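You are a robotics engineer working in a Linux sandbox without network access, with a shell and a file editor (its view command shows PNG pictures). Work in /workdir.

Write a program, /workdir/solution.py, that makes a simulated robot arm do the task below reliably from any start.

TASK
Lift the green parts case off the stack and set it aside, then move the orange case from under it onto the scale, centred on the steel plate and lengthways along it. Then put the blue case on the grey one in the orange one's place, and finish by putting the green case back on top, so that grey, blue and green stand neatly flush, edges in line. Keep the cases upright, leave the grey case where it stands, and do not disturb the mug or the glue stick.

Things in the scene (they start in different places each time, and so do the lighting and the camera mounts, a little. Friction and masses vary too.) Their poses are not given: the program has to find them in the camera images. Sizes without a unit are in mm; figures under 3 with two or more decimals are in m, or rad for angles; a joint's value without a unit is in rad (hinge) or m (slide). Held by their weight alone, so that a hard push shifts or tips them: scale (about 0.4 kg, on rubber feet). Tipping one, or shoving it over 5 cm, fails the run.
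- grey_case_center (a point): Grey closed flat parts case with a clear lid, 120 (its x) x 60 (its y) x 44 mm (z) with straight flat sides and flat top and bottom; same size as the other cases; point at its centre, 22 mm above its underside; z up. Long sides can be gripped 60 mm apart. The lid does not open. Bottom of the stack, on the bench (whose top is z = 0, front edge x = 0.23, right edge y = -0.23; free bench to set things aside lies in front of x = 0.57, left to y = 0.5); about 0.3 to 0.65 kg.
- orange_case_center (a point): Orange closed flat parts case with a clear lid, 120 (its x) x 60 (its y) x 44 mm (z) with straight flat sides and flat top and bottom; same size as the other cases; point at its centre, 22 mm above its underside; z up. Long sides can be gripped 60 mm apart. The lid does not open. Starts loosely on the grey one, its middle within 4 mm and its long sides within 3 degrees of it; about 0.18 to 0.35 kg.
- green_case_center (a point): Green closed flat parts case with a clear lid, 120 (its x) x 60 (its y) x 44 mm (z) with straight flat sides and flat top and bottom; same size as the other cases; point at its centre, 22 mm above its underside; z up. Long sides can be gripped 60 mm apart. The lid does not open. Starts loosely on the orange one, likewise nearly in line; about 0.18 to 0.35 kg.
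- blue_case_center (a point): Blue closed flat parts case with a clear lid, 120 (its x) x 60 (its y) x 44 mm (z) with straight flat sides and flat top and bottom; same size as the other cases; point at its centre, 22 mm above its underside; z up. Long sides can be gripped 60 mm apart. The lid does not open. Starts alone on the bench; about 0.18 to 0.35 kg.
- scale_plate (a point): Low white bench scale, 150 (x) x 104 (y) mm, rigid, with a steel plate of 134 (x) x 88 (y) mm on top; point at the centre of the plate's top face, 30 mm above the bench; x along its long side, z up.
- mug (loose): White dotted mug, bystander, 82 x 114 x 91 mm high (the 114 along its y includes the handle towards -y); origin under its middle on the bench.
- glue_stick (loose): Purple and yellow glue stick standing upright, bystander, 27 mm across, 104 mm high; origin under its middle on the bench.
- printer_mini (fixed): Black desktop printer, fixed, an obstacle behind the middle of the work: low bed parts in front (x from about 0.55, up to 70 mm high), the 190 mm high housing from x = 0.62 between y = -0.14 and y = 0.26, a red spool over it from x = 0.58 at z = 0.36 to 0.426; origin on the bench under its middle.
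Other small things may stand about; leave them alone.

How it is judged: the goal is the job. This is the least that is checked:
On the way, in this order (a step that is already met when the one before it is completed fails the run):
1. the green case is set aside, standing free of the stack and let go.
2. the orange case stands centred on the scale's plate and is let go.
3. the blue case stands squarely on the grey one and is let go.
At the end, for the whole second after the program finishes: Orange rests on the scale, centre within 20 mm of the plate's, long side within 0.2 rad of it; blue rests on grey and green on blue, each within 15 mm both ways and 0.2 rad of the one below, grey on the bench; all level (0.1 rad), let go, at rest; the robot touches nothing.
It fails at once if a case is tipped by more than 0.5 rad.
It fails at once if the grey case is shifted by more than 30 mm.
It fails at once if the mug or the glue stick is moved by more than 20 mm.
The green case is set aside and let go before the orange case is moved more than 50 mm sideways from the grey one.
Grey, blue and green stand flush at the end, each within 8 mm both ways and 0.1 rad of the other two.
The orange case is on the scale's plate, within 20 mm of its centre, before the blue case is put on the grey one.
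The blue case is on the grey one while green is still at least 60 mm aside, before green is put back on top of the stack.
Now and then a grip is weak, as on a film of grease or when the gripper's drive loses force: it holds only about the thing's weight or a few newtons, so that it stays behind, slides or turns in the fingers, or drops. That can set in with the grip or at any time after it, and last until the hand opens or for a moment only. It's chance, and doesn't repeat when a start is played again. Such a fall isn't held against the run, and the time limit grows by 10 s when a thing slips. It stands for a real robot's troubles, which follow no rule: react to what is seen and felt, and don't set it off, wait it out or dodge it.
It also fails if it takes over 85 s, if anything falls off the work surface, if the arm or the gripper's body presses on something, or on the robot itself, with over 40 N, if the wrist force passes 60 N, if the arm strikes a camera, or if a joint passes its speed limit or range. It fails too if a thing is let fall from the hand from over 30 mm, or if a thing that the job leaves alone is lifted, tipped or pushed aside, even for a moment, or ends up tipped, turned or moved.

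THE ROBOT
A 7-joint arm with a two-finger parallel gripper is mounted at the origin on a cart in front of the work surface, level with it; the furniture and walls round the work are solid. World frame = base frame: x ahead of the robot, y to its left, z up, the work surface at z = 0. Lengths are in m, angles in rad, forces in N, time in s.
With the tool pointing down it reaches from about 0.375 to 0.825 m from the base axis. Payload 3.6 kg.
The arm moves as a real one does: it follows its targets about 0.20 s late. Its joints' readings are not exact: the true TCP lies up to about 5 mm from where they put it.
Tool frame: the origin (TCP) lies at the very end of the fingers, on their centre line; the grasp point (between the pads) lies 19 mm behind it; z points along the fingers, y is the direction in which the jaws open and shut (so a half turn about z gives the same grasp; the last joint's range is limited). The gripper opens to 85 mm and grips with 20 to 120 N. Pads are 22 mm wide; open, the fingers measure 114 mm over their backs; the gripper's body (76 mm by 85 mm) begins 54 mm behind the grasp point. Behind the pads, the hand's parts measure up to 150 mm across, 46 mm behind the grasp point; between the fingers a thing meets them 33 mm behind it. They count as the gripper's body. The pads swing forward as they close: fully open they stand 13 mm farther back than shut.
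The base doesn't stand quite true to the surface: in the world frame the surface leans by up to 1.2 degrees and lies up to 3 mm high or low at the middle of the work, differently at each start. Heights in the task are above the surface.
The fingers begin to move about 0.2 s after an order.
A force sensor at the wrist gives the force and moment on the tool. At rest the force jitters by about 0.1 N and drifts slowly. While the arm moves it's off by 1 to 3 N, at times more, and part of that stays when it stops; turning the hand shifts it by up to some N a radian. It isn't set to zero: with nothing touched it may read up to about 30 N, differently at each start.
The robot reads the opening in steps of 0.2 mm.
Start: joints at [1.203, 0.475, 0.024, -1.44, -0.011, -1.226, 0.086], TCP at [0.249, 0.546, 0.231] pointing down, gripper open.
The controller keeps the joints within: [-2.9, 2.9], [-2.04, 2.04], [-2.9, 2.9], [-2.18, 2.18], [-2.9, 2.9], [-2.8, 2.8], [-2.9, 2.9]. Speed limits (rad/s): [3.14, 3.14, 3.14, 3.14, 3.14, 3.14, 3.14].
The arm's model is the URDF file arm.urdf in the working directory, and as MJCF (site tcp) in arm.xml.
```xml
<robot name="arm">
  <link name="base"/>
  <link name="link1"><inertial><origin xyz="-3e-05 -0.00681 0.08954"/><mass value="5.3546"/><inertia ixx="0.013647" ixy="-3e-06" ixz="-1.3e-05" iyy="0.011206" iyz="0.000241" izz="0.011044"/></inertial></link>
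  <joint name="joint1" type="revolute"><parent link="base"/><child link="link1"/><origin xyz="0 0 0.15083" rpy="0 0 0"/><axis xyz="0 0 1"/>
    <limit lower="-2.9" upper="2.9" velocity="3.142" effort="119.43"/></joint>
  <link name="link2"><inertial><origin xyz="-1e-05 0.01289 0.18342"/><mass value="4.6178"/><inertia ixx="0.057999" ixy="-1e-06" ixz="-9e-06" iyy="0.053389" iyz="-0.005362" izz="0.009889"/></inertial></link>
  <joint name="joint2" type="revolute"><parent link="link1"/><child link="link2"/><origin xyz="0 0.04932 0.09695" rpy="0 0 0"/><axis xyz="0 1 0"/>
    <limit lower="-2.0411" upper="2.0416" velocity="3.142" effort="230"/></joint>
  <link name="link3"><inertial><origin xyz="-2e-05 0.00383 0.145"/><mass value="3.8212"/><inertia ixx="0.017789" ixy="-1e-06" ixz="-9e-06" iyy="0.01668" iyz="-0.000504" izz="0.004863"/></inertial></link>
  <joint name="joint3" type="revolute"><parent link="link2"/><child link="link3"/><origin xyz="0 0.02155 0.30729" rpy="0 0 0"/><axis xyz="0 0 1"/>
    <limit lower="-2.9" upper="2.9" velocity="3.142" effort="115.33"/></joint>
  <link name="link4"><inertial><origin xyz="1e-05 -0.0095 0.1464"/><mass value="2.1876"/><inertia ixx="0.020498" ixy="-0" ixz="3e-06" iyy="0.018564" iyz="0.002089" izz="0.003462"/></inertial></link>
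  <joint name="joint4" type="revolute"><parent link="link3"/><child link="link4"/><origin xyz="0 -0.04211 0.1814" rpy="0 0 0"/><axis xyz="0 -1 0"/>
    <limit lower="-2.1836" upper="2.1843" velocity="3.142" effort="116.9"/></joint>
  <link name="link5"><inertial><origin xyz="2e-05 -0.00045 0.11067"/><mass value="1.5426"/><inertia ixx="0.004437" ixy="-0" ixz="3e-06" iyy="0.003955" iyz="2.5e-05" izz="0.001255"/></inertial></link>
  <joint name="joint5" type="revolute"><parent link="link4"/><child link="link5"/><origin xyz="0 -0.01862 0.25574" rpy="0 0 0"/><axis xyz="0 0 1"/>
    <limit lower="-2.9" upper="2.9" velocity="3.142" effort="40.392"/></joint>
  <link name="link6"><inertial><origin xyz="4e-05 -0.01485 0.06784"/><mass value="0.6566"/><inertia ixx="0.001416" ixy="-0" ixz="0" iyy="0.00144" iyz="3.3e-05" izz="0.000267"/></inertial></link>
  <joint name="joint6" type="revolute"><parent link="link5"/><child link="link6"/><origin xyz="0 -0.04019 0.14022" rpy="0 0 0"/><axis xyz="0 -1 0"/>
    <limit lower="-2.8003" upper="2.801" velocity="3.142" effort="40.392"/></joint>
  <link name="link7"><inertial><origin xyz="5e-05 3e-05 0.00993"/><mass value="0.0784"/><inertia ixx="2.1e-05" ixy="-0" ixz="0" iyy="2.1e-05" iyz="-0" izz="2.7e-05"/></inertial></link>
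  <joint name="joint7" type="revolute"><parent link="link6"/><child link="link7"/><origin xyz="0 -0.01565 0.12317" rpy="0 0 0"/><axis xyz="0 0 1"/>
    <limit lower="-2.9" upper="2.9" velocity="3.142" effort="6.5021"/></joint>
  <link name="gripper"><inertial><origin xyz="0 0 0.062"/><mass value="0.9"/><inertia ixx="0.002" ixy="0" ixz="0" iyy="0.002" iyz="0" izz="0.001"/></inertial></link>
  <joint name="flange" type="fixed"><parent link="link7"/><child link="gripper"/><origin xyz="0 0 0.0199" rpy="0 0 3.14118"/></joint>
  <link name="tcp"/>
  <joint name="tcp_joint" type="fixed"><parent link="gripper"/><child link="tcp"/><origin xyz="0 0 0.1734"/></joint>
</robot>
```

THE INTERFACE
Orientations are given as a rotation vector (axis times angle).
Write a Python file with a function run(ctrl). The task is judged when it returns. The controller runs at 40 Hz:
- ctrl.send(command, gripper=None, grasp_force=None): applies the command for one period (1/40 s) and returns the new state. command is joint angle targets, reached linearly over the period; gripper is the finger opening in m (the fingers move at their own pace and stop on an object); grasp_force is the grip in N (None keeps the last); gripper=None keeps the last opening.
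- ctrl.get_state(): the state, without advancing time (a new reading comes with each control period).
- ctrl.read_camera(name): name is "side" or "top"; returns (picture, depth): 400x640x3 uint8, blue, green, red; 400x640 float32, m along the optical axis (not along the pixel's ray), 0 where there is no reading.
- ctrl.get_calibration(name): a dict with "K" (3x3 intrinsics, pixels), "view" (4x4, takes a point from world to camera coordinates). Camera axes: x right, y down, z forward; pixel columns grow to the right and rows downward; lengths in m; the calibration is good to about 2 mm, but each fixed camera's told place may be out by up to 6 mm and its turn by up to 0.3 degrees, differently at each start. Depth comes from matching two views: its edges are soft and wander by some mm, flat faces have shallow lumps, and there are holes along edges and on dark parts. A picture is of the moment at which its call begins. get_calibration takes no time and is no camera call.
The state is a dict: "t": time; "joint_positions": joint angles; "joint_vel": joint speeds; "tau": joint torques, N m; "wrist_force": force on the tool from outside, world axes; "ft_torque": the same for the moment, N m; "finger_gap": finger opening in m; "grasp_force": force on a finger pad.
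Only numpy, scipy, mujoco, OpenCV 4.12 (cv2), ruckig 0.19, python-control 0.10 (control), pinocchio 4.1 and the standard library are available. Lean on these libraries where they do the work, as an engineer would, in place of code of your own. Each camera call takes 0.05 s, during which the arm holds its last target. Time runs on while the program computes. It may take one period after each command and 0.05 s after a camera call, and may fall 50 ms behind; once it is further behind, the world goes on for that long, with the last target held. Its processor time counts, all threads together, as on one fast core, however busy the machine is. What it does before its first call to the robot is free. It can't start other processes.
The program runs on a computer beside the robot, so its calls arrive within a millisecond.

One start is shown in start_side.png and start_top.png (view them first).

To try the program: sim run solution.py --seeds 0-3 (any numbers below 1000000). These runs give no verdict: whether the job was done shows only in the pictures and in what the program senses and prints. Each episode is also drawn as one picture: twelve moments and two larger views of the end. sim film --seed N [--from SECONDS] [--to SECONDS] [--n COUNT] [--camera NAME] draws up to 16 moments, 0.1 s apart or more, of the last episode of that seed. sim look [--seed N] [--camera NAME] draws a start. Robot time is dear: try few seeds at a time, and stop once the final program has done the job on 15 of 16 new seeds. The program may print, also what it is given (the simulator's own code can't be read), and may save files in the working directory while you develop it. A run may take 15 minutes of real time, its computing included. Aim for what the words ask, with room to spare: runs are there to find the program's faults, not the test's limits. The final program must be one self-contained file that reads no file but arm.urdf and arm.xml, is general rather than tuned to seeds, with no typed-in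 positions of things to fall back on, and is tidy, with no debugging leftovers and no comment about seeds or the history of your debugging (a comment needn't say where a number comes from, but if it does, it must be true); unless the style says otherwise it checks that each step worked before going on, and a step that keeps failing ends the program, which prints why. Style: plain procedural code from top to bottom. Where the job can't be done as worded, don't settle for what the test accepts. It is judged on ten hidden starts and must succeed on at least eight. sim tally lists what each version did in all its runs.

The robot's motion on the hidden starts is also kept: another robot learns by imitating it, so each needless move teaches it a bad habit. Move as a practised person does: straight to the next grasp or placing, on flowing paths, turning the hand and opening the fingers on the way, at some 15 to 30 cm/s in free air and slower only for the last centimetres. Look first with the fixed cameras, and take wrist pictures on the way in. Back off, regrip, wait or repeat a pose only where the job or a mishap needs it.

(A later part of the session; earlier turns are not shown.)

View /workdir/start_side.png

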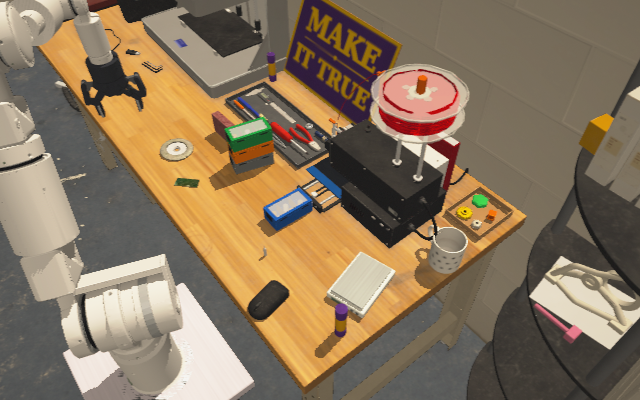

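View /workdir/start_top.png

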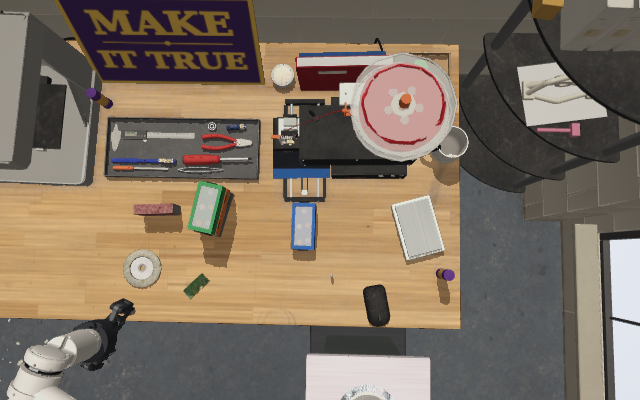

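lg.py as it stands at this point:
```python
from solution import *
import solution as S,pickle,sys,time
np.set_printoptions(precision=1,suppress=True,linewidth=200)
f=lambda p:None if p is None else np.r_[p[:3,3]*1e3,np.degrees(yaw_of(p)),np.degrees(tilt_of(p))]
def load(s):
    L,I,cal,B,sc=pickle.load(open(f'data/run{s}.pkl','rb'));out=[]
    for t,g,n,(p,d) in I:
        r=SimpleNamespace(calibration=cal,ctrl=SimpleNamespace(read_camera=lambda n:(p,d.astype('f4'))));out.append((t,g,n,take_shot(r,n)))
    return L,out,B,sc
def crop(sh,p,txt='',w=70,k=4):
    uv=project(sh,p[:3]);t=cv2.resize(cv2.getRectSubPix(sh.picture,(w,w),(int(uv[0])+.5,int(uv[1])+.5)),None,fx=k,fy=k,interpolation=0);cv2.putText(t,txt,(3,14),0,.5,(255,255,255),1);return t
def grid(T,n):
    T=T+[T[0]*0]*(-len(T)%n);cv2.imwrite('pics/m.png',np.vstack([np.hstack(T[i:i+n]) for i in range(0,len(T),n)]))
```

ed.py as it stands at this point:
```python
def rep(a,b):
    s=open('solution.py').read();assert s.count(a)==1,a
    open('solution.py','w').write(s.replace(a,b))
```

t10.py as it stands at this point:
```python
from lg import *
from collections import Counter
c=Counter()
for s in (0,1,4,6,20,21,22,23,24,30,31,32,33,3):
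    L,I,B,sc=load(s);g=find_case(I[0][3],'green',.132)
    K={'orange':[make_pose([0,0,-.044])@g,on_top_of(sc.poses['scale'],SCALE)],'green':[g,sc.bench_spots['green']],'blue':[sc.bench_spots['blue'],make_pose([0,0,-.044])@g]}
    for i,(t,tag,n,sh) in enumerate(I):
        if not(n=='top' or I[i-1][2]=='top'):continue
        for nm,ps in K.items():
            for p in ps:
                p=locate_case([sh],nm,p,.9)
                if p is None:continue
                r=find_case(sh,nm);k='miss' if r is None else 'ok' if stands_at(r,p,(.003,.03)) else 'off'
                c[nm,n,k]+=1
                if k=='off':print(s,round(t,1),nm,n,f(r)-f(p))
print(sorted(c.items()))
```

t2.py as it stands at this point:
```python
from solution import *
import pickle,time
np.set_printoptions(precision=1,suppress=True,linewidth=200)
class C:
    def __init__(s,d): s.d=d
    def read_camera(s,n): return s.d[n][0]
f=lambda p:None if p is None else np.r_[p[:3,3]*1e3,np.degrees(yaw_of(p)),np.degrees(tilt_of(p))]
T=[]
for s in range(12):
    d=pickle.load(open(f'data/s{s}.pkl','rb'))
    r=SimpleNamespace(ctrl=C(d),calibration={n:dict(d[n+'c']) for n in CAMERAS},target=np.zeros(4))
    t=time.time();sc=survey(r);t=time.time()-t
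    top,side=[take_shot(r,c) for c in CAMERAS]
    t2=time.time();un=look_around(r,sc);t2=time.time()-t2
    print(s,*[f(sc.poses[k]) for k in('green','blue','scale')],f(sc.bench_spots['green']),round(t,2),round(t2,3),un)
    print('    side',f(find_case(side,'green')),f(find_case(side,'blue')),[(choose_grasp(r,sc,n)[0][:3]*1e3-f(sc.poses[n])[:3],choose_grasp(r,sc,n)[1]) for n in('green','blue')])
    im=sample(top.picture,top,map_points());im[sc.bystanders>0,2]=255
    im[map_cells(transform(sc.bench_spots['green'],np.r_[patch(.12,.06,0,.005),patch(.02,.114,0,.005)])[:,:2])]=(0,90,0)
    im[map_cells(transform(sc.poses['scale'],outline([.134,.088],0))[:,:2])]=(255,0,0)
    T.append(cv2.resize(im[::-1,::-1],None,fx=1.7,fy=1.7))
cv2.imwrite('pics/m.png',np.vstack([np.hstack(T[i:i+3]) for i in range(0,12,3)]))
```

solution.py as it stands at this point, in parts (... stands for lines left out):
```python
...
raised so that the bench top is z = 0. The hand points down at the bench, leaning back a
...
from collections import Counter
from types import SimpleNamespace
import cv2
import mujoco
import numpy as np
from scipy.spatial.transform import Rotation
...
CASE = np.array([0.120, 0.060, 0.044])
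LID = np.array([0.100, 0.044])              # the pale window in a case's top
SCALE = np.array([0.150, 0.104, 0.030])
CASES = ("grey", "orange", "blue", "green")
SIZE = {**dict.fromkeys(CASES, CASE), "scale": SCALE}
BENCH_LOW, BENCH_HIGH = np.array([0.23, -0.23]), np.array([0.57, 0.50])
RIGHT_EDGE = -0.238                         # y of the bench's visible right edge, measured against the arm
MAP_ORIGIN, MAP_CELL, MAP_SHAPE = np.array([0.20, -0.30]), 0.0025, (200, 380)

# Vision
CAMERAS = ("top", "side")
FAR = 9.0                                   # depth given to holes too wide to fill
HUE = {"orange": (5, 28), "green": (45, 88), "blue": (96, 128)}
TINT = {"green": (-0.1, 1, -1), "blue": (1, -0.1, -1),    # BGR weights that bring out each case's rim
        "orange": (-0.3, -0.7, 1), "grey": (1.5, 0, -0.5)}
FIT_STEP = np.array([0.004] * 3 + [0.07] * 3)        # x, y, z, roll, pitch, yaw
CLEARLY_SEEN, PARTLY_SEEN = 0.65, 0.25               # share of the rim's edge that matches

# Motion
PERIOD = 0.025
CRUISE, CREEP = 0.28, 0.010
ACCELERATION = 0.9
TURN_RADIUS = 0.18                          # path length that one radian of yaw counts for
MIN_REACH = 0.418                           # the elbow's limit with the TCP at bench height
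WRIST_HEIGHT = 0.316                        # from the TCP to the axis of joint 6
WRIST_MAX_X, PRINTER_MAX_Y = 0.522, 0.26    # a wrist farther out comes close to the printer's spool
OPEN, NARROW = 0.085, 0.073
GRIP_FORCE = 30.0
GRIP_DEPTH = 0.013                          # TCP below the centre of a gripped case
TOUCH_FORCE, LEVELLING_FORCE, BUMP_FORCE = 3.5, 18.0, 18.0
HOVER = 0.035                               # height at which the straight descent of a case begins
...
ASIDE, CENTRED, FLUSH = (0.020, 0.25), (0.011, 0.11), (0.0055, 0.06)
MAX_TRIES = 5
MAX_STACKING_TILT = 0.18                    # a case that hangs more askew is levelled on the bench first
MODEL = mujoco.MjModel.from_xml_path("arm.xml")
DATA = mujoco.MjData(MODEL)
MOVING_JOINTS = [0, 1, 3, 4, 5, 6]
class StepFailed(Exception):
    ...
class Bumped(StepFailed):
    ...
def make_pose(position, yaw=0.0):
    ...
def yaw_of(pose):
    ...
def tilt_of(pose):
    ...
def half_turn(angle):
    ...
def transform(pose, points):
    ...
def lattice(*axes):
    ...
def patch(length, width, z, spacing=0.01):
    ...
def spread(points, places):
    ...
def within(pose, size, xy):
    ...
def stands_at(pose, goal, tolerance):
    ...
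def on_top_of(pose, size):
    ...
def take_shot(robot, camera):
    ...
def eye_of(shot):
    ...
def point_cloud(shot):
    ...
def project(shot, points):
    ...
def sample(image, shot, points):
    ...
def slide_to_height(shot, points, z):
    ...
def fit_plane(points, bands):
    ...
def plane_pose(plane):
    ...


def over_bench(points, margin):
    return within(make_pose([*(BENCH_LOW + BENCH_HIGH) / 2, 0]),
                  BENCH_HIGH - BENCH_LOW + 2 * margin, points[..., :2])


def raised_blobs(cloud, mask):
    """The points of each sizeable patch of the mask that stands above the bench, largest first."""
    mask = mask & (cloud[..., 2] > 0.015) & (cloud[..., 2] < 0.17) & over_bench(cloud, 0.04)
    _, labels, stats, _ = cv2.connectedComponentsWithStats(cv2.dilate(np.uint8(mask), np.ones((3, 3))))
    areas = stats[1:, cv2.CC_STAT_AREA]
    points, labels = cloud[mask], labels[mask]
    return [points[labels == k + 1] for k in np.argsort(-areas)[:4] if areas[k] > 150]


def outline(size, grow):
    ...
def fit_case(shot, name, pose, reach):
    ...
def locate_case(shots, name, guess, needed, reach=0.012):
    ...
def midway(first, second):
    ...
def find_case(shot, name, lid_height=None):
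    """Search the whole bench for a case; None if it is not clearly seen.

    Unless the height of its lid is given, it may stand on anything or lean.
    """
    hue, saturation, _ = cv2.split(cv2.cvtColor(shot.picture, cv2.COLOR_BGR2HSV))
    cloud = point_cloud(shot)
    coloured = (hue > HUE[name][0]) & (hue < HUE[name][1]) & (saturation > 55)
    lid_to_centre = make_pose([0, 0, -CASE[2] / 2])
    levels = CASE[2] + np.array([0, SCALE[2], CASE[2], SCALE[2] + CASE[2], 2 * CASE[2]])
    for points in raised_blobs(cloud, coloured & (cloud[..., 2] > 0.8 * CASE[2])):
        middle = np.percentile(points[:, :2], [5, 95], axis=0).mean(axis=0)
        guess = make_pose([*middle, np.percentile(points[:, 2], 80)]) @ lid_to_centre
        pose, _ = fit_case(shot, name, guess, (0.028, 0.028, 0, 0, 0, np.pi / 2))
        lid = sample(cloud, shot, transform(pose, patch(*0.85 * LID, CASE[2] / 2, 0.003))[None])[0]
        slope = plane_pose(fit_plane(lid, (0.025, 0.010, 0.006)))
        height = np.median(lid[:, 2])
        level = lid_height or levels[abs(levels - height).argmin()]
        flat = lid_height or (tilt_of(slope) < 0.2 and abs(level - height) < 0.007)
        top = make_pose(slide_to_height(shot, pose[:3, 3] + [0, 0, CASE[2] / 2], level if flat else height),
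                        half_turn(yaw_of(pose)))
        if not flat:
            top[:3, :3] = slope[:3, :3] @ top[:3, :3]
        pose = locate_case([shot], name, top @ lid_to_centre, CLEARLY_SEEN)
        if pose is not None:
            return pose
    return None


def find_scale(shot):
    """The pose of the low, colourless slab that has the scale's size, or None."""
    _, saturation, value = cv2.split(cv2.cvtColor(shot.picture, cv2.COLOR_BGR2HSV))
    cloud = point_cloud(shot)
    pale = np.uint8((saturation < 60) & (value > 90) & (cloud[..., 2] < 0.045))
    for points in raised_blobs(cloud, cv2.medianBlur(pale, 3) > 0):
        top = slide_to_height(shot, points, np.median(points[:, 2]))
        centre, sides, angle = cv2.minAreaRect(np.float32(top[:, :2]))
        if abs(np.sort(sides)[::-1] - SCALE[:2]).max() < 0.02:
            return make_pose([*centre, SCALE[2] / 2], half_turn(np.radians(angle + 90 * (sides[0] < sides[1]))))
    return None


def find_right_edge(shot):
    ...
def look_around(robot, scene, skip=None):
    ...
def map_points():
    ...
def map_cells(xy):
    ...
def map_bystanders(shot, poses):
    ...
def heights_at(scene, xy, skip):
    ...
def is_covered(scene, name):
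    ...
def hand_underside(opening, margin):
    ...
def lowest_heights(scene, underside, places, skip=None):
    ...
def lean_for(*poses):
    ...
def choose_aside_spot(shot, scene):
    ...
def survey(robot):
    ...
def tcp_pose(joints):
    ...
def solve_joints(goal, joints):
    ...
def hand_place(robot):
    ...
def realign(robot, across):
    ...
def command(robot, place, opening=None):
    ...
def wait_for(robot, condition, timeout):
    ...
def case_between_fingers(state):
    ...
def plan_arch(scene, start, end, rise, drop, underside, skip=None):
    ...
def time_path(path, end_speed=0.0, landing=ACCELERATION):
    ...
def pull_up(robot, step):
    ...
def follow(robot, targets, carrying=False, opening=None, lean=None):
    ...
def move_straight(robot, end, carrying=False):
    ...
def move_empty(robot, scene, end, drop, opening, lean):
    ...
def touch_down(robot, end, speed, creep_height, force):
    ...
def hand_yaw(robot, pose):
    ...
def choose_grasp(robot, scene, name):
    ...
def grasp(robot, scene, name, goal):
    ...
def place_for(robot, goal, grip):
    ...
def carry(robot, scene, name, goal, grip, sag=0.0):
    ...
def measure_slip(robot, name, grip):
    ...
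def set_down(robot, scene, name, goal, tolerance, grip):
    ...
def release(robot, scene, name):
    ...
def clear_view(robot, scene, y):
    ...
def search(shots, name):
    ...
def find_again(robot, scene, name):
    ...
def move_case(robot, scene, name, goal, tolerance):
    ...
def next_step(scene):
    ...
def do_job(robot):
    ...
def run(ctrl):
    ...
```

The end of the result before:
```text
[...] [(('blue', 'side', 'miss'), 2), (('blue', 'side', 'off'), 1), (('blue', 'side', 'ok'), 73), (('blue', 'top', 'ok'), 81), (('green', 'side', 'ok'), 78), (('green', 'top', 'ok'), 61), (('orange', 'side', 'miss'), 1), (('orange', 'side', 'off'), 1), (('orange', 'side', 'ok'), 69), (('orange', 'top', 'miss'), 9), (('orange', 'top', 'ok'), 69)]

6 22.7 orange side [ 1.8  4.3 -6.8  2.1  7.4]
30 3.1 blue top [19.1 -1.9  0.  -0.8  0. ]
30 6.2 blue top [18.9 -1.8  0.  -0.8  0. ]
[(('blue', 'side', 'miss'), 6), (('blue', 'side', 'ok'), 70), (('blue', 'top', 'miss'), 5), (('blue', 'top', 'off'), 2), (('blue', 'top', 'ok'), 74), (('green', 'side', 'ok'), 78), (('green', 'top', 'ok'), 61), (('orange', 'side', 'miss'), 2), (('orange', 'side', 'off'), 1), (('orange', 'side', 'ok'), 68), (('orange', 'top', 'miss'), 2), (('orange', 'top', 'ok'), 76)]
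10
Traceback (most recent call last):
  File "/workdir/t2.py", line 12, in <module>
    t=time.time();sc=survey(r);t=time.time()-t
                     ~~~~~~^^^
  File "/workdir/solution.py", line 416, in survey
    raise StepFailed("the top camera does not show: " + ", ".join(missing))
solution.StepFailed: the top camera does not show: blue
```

```bash
cd /workdir; cat > t11.py <<'E'
from lg import *
T=[]
def show(sh):
    h,s,v=cv2.split(cv2.cvtColor(sh.picture,cv2.COLOR_BGR2HSV));c=point_cloud(sh);m=(h>96)&(h<128)&(s>55);im=sh.picture.copy();im[m]=(0,0,255);im[m&(c[...,2]>.015)]=(0,255,255);im[m&(c[...,2]>.035)]=(0,255,0)
    T.append(cv2.resize(im[130:280,150:400],None,fx=3,fy=3,interpolation=0))
L,I,B,sc=load(30);show(I[2][3]);show(I[3][3])
d=pickle.load(open('data/s10.pkl','rb'))
r=SimpleNamespace(ctrl=SimpleNamespace(read_camera=lambda n:d[n][0]),calibration={n:dict(d[n+'c']) for n in CAMERAS})
for n in CAMERAS:show(take_shot(r,n))
grid(T,2)
E
python t11.py
```

View /workdir/pics/m.png

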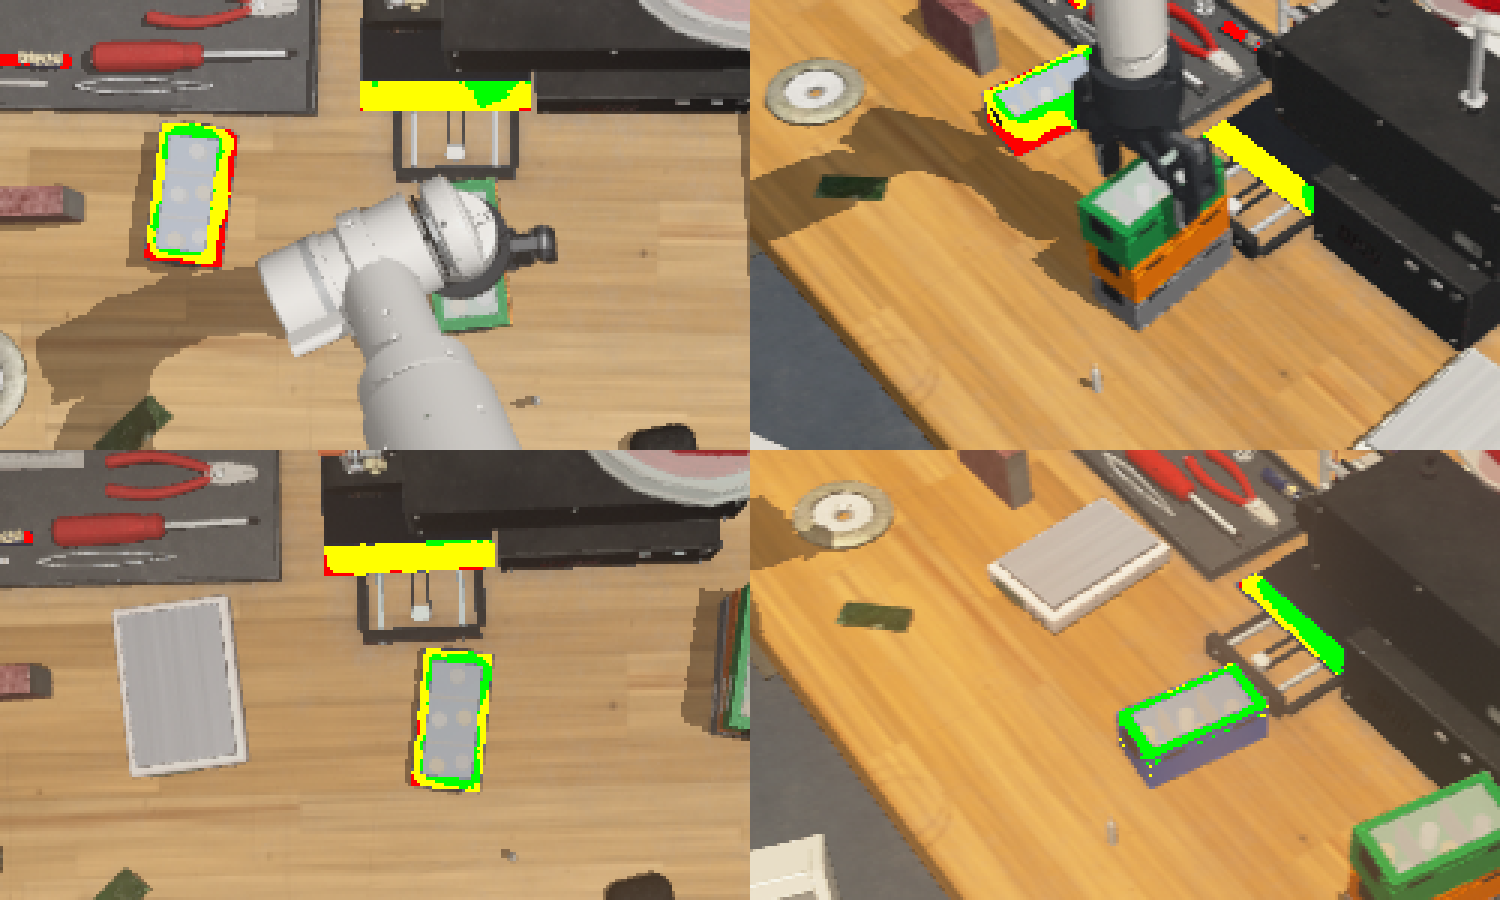

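```bash
cd /workdir; python - <<'E'
from ed import rep
rep('"blue": (96, 128)','"blue": (94, 135)')
rep('''def raised_blobs(cloud, mask):
    """The points of each sizeable patch of the mask that stands above the bench, largest first."""
    mask = mask & (cloud[..., 2] > 0.015)''','''def blobs(cloud, mask, lowest):
    """The points of each sizeable patch of the mask over the bench and above lowest, largest first."""
    mask = mask & (cloud[..., 2] > lowest)''')
rep('''    for points in raised_blobs(cloud, coloured & (cloud[..., 2] > 0.8 * CASE[2])):''','''    lowest = 0.023 if name == "orange" else 0.005       # only its height tells orange from the wood
    for points in blobs(cloud, coloured, lowest):''')
rep('raised_blobs(cloud, cv2.medianBlur(pale, 3) > 0)','blobs(cloud, cv2.medianBlur(pale, 3) > 0, 0.015)')
rep('np.percentile(points[:, 2], 80)]','lid_height or max(np.percentile(points[:, 2], 90), CASE[2])]')
rep('abs(level - height) < 0.007','abs(level - height) < 0.009')
E
python t10.py; python t2.py | grep -vc side; cat solution.py | sed -n 1,60p; sed -n '470,900p' solution.py; awk 'length>120' solution.py
```

```text
[(('blue', 'side', 'miss'), 2), (('blue', 'side', 'ok'), 74), (('blue', 'top', 'ok'), 81), (('green', 'side', 'ok'), 79), (('green', 'top', 'ok'), 61), (('orange', 'side', 'miss'), 3), (('orange', 'side', 'ok'), 68), (('orange', 'top', 'miss'), 3), (('orange', 'top', 'ok'), 75)]
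12
"""Swap the orange case in the stack for the blue one and put the orange one on the scale.

Poses are 4x4 matrices at a thing's centre in the bench frame: the world frame, tilted and
raised so that the bench top is z = 0. The hand points down at the bench, leaning back a
little near the printer, and its place is the vector (x, y, z, yaw) of the TCP.
"""
from collections import Counter
from types import SimpleNamespace

import cv2
import mujoco
import numpy as np
from scipy.spatial.transform import Rotation

cv2.setNumThreads(1)

# The scene
CASE = np.array([0.120, 0.060, 0.044])
LID = np.array([0.100, 0.044])              # the pale window in a case's top
SCALE = np.array([0.150, 0.104, 0.030])
CASES = ("grey", "orange", "blue", "green")
SIZE = {**dict.fromkeys(CASES, CASE), "scale": SCALE}
BENCH_LOW, BENCH_HIGH = np.array([0.23, -0.23]), np.array([0.57, 0.50])
RIGHT_EDGE = -0.238                         # y of the bench's visible right edge, measured against the arm
MAP_ORIGIN, MAP_CELL, MAP_SHAPE = np.array([0.20, -0.30]), 0.0025, (200, 380)

# Vision
CAMERAS = ("top", "side")
FAR = 9.0                                   # depth given to holes too wide to fill
HUE = {"orange": (5, 28), "green": (45, 88), "blue": (94, 135)}
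TINT = {"green": (-0.1, 1, -1), "blue": (1, -0.1, -1),    # BGR weights that bring out each case's rim
        "orange": (-0.3, -0.7, 1), "grey": (1.5, 0, -0.5)}
FIT_STEP = np.array([0.004] * 3 + [0.07] * 3)        # x, y, z, roll, pitch, yaw
CLEARLY_SEEN, PARTLY_SEEN = 0.65, 0.25               # share of the rim's edge that matches

# Motion
PERIOD = 0.025
CRUISE, CREEP = 0.28, 0.010
ACCELERATION = 0.9
TURN_RADIUS = 0.18                          # path length that one radian of yaw counts for
MIN_REACH = 0.418                           # the elbow's limit with the TCP at bench height
WRIST_HEIGHT = 0.316                        # from the TCP to the axis of joint 6
WRIST_MAX_X, PRINTER_MAX_Y = 0.522, 0.26    # a wrist farther out comes close to the printer's spool
OPEN, NARROW = 0.085, 0.073
GRIP_FORCE = 30.0
GRIP_DEPTH = 0.013                          # TCP below the centre of a gripped case
TOUCH_FORCE, LEVELLING_FORCE, BUMP_FORCE = 3.5, 18.0, 18.0
HOVER = 0.035                               # height at which the straight descent of a case begins

# How near its goal a case must stand (m each way, rad), and how often a step may be tried
ASIDE, CENTRED, FLUSH = (0.020, 0.25), (0.011, 0.11), (0.0055, 0.06)
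MAX_TRIES = 5
MAX_STACKING_TILT = 0.18                    # a case that hangs more askew is levelled on the bench first

MODEL = mujoco.MjModel.from_xml_path("arm.xml")
DATA = mujoco.MjData(MODEL)
MOVING_JOINTS = [0, 1, 3, 4, 5, 6]


class StepFailed(Exception):
    robot.target[:3] += shift


def command(robot, place, opening=None):
    robot.target = np.array(place)
    pose = make_pose(place[:3])
    pose[:3, :3] = Rotation.from_euler("ZYX", [place[3], -robot.lean, np.pi]).as_matrix()
    robot.joints = solve_joints(robot.bench @ pose, robot.joints)
    robot.state = robot.ctrl.send(robot.joints, opening, GRIP_FORCE)


def wait_for(robot, condition, timeout):
    """Hold still until the state meets the condition; returns whether it did."""
    robot.state = robot.ctrl.get_state()
    deadline = robot.state["t"] + timeout
    while not condition(robot.state) and robot.state["t"] < deadline:
        command(robot, robot.target)
    return condition(robot.state)


def case_between_fingers(state):
    return -0.003 < state["finger_gap"] - CASE[1] < 0.006


def plan_arch(scene, start, end, rise, drop, underside, skip=None):
    """A path straight up by rise, over what lies between in a low arch, and straight down by drop."""
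    first, last = start + [0, 0, rise, 0], end + [0, 0, drop, 0]
    distance = np.linalg.norm((end - start)[:2])
    t = np.linspace(0, 1, 61)
    arch = first + np.outer(10 * t**3 - 15 * t**4 + 6 * t**5, last - first)
    bulges = np.array([3 * t * (1 - t)**2, 3 * t**2 * (1 - t)])
    options = lattice(*[np.sqrt(0.007 * distance) + np.arange(0, 0.25, 0.01)] * 2)
    checked = slice(12, -12)
    floor = lowest_heights(scene, underside, arch[checked], skip) + 0.022
    shortfall = np.maximum(floor - arch[checked, 2] - options @ bulges[:, checked], 0).max(axis=1)
    arch[:, 2] += options[(np.linalg.norm(options, axis=1) + 100 * shortfall).argmin()] @ bulges
    return np.r_[np.linspace(start, first, 15), arch, np.linspace(last, end, 25)]


def time_path(path, end_speed=0.0, landing=ACCELERATION):
    """One target for each period along the path: slower in bends, braking at the rate landing."""
    metric = [1, 1, 1, TURN_RADIUS]
    path = path[np.r_[True, np.linalg.norm(np.diff(path * metric, axis=0), axis=1) > 1e-6]]
    if len(path) < 3:
        return path[-1:]
    s = np.r_[0, np.cumsum(np.linalg.norm(np.diff(path * metric, axis=0), axis=1))]
    bend = np.linalg.norm(np.gradient(np.gradient(path * metric, s, axis=0), s, axis=0), axis=1)
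    squared = np.minimum(CRUISE**2, 0.9 * ACCELERATION / (bend + 1e-9))
    squared = np.minimum(squared, end_speed**2 + 2 * landing * (s[-1] - s))
    squared[0] = 0
    gain = 2 * ACCELERATION * s
    squared = np.minimum.accumulate(squared - gain) + gain
    squared = np.minimum.accumulate((squared + gain)[::-1])[::-1] - gain
    speed = np.sqrt(np.maximum(squared, 0))
    times = np.r_[0, np.cumsum(2 * np.diff(s) / (speed[1:] + speed[:-1]))]
    ticks = np.linspace(0, times[-1], int(times[-1] / PERIOD) + 2)[1:]
    return np.column_stack([np.interp(ticks, times, column) for column in path.T])


def pull_up(robot, step):
    """Brake a move that advances by step each period, and rise clear."""
    robot.target[2] = max(robot.target[2], hand_place(robot)[2])
    for share in np.linspace(1, 0, 9)[1:]:
        command(robot, robot.target + share * np.array([step[0], step[1], 0.006, step[3]]))


def follow(robot, targets, carrying=False, opening=None, lean=None):
    """Run through the targets, setting opening and lean on the way; False if a carried case is lost."""
    start, moments = robot.target, []
    for count, target in enumerate(targets):
        step = target - robot.target
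        moments.append(robot.state["ft_torque"])
        if lean is not None:
            robot.lean += (lean - robot.lean) / max(0.7 * len(targets) - count, 1)
        command(robot, target, opening if count > len(targets) / 3 else None)
        if carrying and not case_between_fingers(robot.state):
            pull_up(robot, step)
            return False
        if np.linalg.norm(robot.state["wrist_force"] - robot.free_force) > BUMP_FORCE:
            here = hand_place(robot)
            if np.linalg.norm((here - start)[:3]) > 0.005:
                robot.bump_moment = robot.state["ft_torque"] - np.median(moments[-8:], axis=0)
                robot.target = here
                pull_up(robot, -step / 2)
                raise Bumped("the hand met something on its way")
    return True


def move_straight(robot, end, carrying=False):
    return follow(robot, time_path(np.linspace(robot.target, end, 40)), carrying)


def move_empty(robot, scene, end, drop, opening, lean):
    """Take the empty hand out from round what it straddles and over to end."""
    floor = lowest_heights(scene, hand_underside(NARROW, 0), robot.target[None])[0]
    rise = max(floor + 0.003 - robot.target[2], 0)
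    path = plan_arch(scene, robot.target, end, rise, drop, hand_underside(OPEN, 0.008) + [0, 0, 0.006])
    follow(robot, time_path(path, 0.015, 0.2), opening=opening, lean=lean)


def touch_down(robot, end, speed, creep_height, force):
    """Lower the held case towards end until its support pushes back; False if it is lost."""
    start = robot.target
    braking = speed**2 / (2 * max(start[2] - end[2] - creep_height, 0.004))
    loads = [robot.state["wrist_force"][2]]
    while robot.target[2] > end[2] - 0.009:
        share = min(len(loads) * PERIOD / 0.35, 1)
        target = start + (end - start) * share**2 * (3 - 2 * share)
        to_go = max(robot.target[2] - end[2] - creep_height, 0)
        target[2] = robot.target[2] - PERIOD * np.sqrt(CREEP**2 + 2 * braking * to_go)
        command(robot, target)
        if not case_between_fingers(robot.state):
            pull_up(robot, np.zeros(4))
            return False
        loads.append(robot.state["wrist_force"][2])
        height = hand_place(robot)[2]
        expected = height < end[2] + creep_height + 0.002
        if loads[-1] - np.median(loads[:30]) > (force if expected else max(force, 10.0)):
            command(robot, np.r_[target[:2], height, target[3]])
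            return True
    # A weak grip slides before the force builds up, but the case's weight still comes off the wrist.
    if loads[-1] < min(np.median(loads[:30]) + 1.0, robot.free_force[2] - 1.0):
        raise StepFailed("nothing bears the case where it should stand")
    return True


# ---------------------------------------------------------------- handling a case

def hand_yaw(robot, pose):
    """The yaw in line with a case that takes little turning and keeps the last joint in range."""
    bearing = np.arctan2(pose[1, 3], pose[0, 3])
    preferred = np.clip(robot.target[3], bearing - 0.3, bearing + 0.3)
    return preferred + half_turn(yaw_of(pose) - preferred)


def choose_grasp(robot, scene, name):
    """The hand's place and opening: central, deep and wide unless a neighbour is in the way."""
    pose = scene.poses[name]
    if tilt_of(pose) > 0.7 or is_covered(scene, name):
        raise StepFailed(f"the {name} case lies tipped over or under another one")
    yaw = hand_yaw(robot, pose)
    shifts = lattice([0, 0.015, -0.015, 0.03, -0.03, 0.042, -0.042], [0], [0, 0.006, 0.012, 0.019])
    shifts = shifts[np.argsort(abs(shifts) @ [1, 0, 2])]
    places = np.c_[transform(make_pose(pose[:3, 3] - [0, 0, GRIP_DEPTH], yaw), shifts), np.full(len(shifts), yaw)]
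    for place in places[np.hypot(places[:, 0], places[:, 1]) > MIN_REACH]:
        for opening in (OPEN, NARROW):
            fits = opening > CASE[1] + CASE[2] * abs(pose[2, 1]) / 2 + 0.008
            if fits and place[2] >= lowest_heights(scene, hand_underside(opening, 0.003), place[None], name)[0]:
                return place, opening
    raise StepFailed(f"the fingers cannot get round the {name} case where it lies")


def grasp(robot, scene, name, goal):
    """Grip a case; returns its pose relative to the hand, or None if the grip did not take."""
    place, opening = choose_grasp(robot, scene, name)
    offset = (place - robot.target)[:3] @ make_pose([0, 0, 0], place[3])[:3, :3]
    if np.all(abs(offset) < [0.05, 0.006, 0.022]) and abs(place[3] - robot.target[3]) < 0.15:
        move_straight(robot, place)         # the fingers are round it already
    else:
        lean = lean_for(scene.poses[name], goal) * np.sign(np.cos(place[3]))
        move_empty(robot, scene, place, 0.038, opening, lean)
    robot.free_force = robot.state["wrist_force"]
    command(robot, place, 0.0)
    look_around(robot, scene, skip=name)
    if not wait_for(robot, lambda state: case_between_fingers(state) and state["grasp_force"] > GRIP_FORCE / 2, 0.7):
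        return None

    # The jaws centre the case, so any sideways offset that the camera reports is an error
    # between camera and arm. It is taken out once, at the stack, where it matters most.
    here = hand_place(robot)
    hand = make_pose(here[:3], here[3])
    seen = locate_case([take_shot(robot, "side")], name, scene.poses[name], PARTLY_SEEN)
    if seen is not None:
        scene.poses[name] = seen
    along, across, up = transform(np.linalg.inv(hand), scene.poses[name][:3, 3])
    if seen is not None and not robot.aligned:
        realign(robot, across)
        robot.aligned = True
    return make_pose([along, 0, up])


def place_for(robot, goal, grip):
    """The hand's place that puts the held case at the goal."""
    yaw = hand_yaw(robot, goal)
    return np.r_[(make_pose(goal[:3, 3], yaw) @ np.linalg.inv(grip))[:3, 3], yaw]


def carry(robot, scene, name, goal, grip, sag=0.0):
    """Bring the held case over the goal, already on its way down; False if it is lost."""
    load = transform(grip, patch(CASE[0] + 0.02, CASE[1] + 0.03, -CASE[2] / 2 - sag))
    hover = place_for(robot, goal, grip) + [0, 0, HOVER + sag, 0]
    path = plan_arch(scene, robot.target, hover, 0.015, 0, np.r_[load, hand_underside(CASE[1], 0.008)], name)
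    try:
        return follow(robot, time_path(path, 0.08), carrying=True)
    except Bumped:
        if sag >= HOVER:
            raise
        print(f"The {name} case met something: carrying it higher.")
        return carry(robot, scene, name, goal, grip, HOVER)


def measure_slip(robot, name, grip):
    """How far the held case's lowest edge has sunk in the fingers, and by what angle it has turned."""
    here = hand_place(robot)
    shot = take_shot(robot, "side")
    expected = make_pose(here[:3], here[3]) @ grip
    pose, share = fit_case(shot, name, expected @ make_pose([0, 0, -0.012]), (0.004, 0.004, 0.016, 0, 0.55, 0))
    if share < PARTLY_SEEN:
        return HOVER, 0.0
    tilt = tilt_of(pose)
    if tilt < 0.12:                         # within the fit's noise: take the case as level
        pose, _ = fit_case(shot, name, make_pose(pose[:3, 3], here[3]), (0.008, 0.008, 0, 0, 0, 0.05))
        tilt = 0.0
    # One camera cannot tell a shift along its line of sight, so read that as sinking.
    shift, sight = (pose - expected)[:3, 3], pose[:3, 3] - eye_of(shot)
    sunk = sight[2] * (shift[:2] @ sight[:2]) / (sight[:2] @ sight[:2]) - shift[2]
    return max(sunk + CASE[0] / 2 * np.sin(tilt), 0), tilt


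def set_down(robot, scene, name, goal, tolerance, grip):
    """Carry the gripped case to the goal and stand it there; False if it is lost on the way."""
    if not carry(robot, scene, name, goal, grip):
        return False
    sag, tilt = measure_slip(robot, name, grip)
    if tilt > MAX_STACKING_TILT and tolerance == FLUSH:
        print(f"The {name} case has turned in the fingers: levelling it on the bench.")
        goal, tolerance = scene.bench_spots[name], ASIDE
        pull_up(robot, np.zeros(4))
        if not carry(robot, scene, name, goal, grip, sag):
            return False
    force = LEVELLING_FORCE if tilt > 0 else TOUCH_FORCE
    if not touch_down(robot, place_for(robot, goal, grip), 0.075, sag + 0.004, force):
        return False

    seen = locate_case([take_shot(robot, "side")], name, goal, PARTLY_SEEN, reach=0.02)
    if seen is not None and not stands_at(seen, goal, 0.7 * np.array(tolerance)):
        print(f"The {name} case came down off its mark: shifting it.")
        end = robot.target + np.r_[(goal - seen)[:3, 3], half_turn(yaw_of(goal) - yaw_of(seen))]
        hop = plan_arch(scene, robot.target, end + [0, 0, 0.004, 0], 0.003, 0, patch(0, 0, 1), name)
        if not (follow(robot, time_path(hop, CREEP, 0.05), carrying=True)
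                and touch_down(robot, end, 0, 0.004, TOUCH_FORCE)):
            return False
    scene.poses[name] = goal
    return True


def release(robot, scene, name):
    """Let go of a case and see where it stands; False if it is not there."""
    command(robot, robot.target, NARROW)
    look_around(robot, scene, skip=name)
    if not wait_for(robot, lambda state: state["finger_gap"] > CASE[1] + 0.005, 1.5):
        raise StepFailed("the fingers do not open")
    seen = locate_case([take_shot(robot, "side")], name, scene.poses[name], PARTLY_SEEN)
    if seen is not None:
        scene.poses[name] = seen
    return seen is not None


def clear_view(robot, scene, y):
    """Move the arm to the left of y, where it hides that part of the bench from neither camera."""
    move_empty(robot, scene, np.array([MIN_REACH, min(y + 0.22, 0.55), 0.18, robot.target[3]]), 0, OPEN, 0.0)


def search(shots, name):
    for shot in shots:
        pose = find_case(shot, name)
        if pose is not None:
            return pose
    return None


def find_again(robot, scene, name):
    """Find a case that got away, and any other that it may have pushed."""
    command(robot, robot.target, NARROW)
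    wait_for(robot, lambda state: state["finger_gap"] > NARROW - 0.003 and abs(state["joint_vel"]).max() < 0.02, 1.0)
    pose = find_case(take_shot(robot, "side"), name)
    if pose is not None and tilt_of(pose) < 1e-3:
        stayed = stands_at(pose, scene.poses[name], ASIDE)
        scene.poses[name] = pose
        if stayed or not look_around(robot, scene, skip=name):
            return
    clear_view(robot, scene, robot.target[1] if pose is None else pose[1, 3])
    shots = [take_shot(robot, camera) for camera in CAMERAS]
    pose = search(shots, name)
    if pose is None:
        raise StepFailed(f"the {name} case is nowhere to be seen standing upright")
    scene.poses[name] = pose
    for other in look_around(robot, scene, skip=name):
        pose = search(shots, other) if other in HUE else None
        if pose is not None:
            scene.poses[other] = pose


def move_case(robot, scene, name, goal, tolerance):
    """One try at moving a case; afterwards the scene holds where it really is."""
    if abs(scene.poses[name][2, 0]) > MAX_STACKING_TILT and name in scene.bench_spots:
        goal, tolerance = scene.bench_spots[name], ASIDE
    try:
        grip = grasp(robot, scene, name, goal)
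    except Bumped:
        print(f"The hand met something on its way to the {name} case.")
        roll = robot.bump_moment @ make_pose([0, 0, 0], robot.target[3])[:3, 0]
        if abs(roll) > 0.3:                 # one finger landed on the case: aim farther to that side
            realign(robot, -0.007 * np.sign(roll))
            robot.aligned = False
        find_again(robot, scene, name)
        return
    if grip is None:
        print(f"The grip on the {name} case did not take.")
    elif not set_down(robot, scene, name, goal, tolerance, grip):
        print(f"The {name} case slipped out of the fingers.")
        find_again(robot, scene, name)
        return
    if not release(robot, scene, name):
        print(f"The {name} case is not where it was let go.")
        find_again(robot, scene, name)


# ---------------------------------------------------------------- the job

def next_step(scene):
    """The first step still to do, as (its wording, case, goal, tolerance); None when all are done."""
    poses = scene.poses
    on_scale, on_grey = on_top_of(poses["scale"], SCALE), on_top_of(poses["grey"], CASE)
    orange_done = stands_at(poses["orange"], on_scale, CENTRED)
    blue_done = stands_at(poses["blue"], on_grey, FLUSH)
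    if not (orange_done and blue_done or stands_at(poses["green"], scene.bench_spots["green"], ASIDE)):
        return "setting green aside", "green", scene.bench_spots["green"], ASIDE
    if not orange_done:
        return "putting orange on the scale", "orange", on_scale, CENTRED
    if not blue_done:
        return "putting blue on grey", "blue", on_grey, FLUSH
    in_line = on_top_of(on_grey, CASE), on_top_of(poses["blue"], CASE)
    if not all(stands_at(poses["green"], goal, FLUSH) for goal in in_line):
        return "putting green on blue", "green", midway(*in_line), FLUSH
    return None


def do_job(robot):
    scene = survey(robot)
    robot.target = hand_place(robot)
    tries = Counter()
    while (step := next_step(scene)) is not None:
        wording, name, goal, tolerance = step
        tries[wording] += 1
        if tries[wording] > MAX_TRIES:
            raise StepFailed(f"{wording} failed {MAX_TRIES} times")
        if name == "blue" and "grey" not in scene.measured:
            clear_view(robot, scene, goal[1, 3])
            if "grey" in look_around(robot, scene):
                raise StepFailed("neither camera shows the grey case")
            continue
        move_case(robot, scene, name, goal, tolerance)
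        if next_step(scene) is None:
            move_straight(robot, robot.target + [0, 0, 0.08, 0])
            wait_for(robot, lambda state: abs(state["joint_vel"]).max() < 0.1, 0.5)
            look_around(robot, scene)


def run(ctrl):
    state = ctrl.get_state()
    robot = SimpleNamespace(ctrl=ctrl, state=state, joints=np.array(state["joint_positions"]),
                            free_force=state["wrist_force"], bump_moment=np.zeros(3), aligned=False, lean=0.0,
                            calibration={camera: dict(ctrl.get_calibration(camera)) for camera in CAMERAS})
    try:
        do_job(robot)
    except StepFailed as reason:
        print(f"Stopped: {reason}.")
    else:
        print("Done: orange is on the scale; grey, blue and green stand flush.")
```

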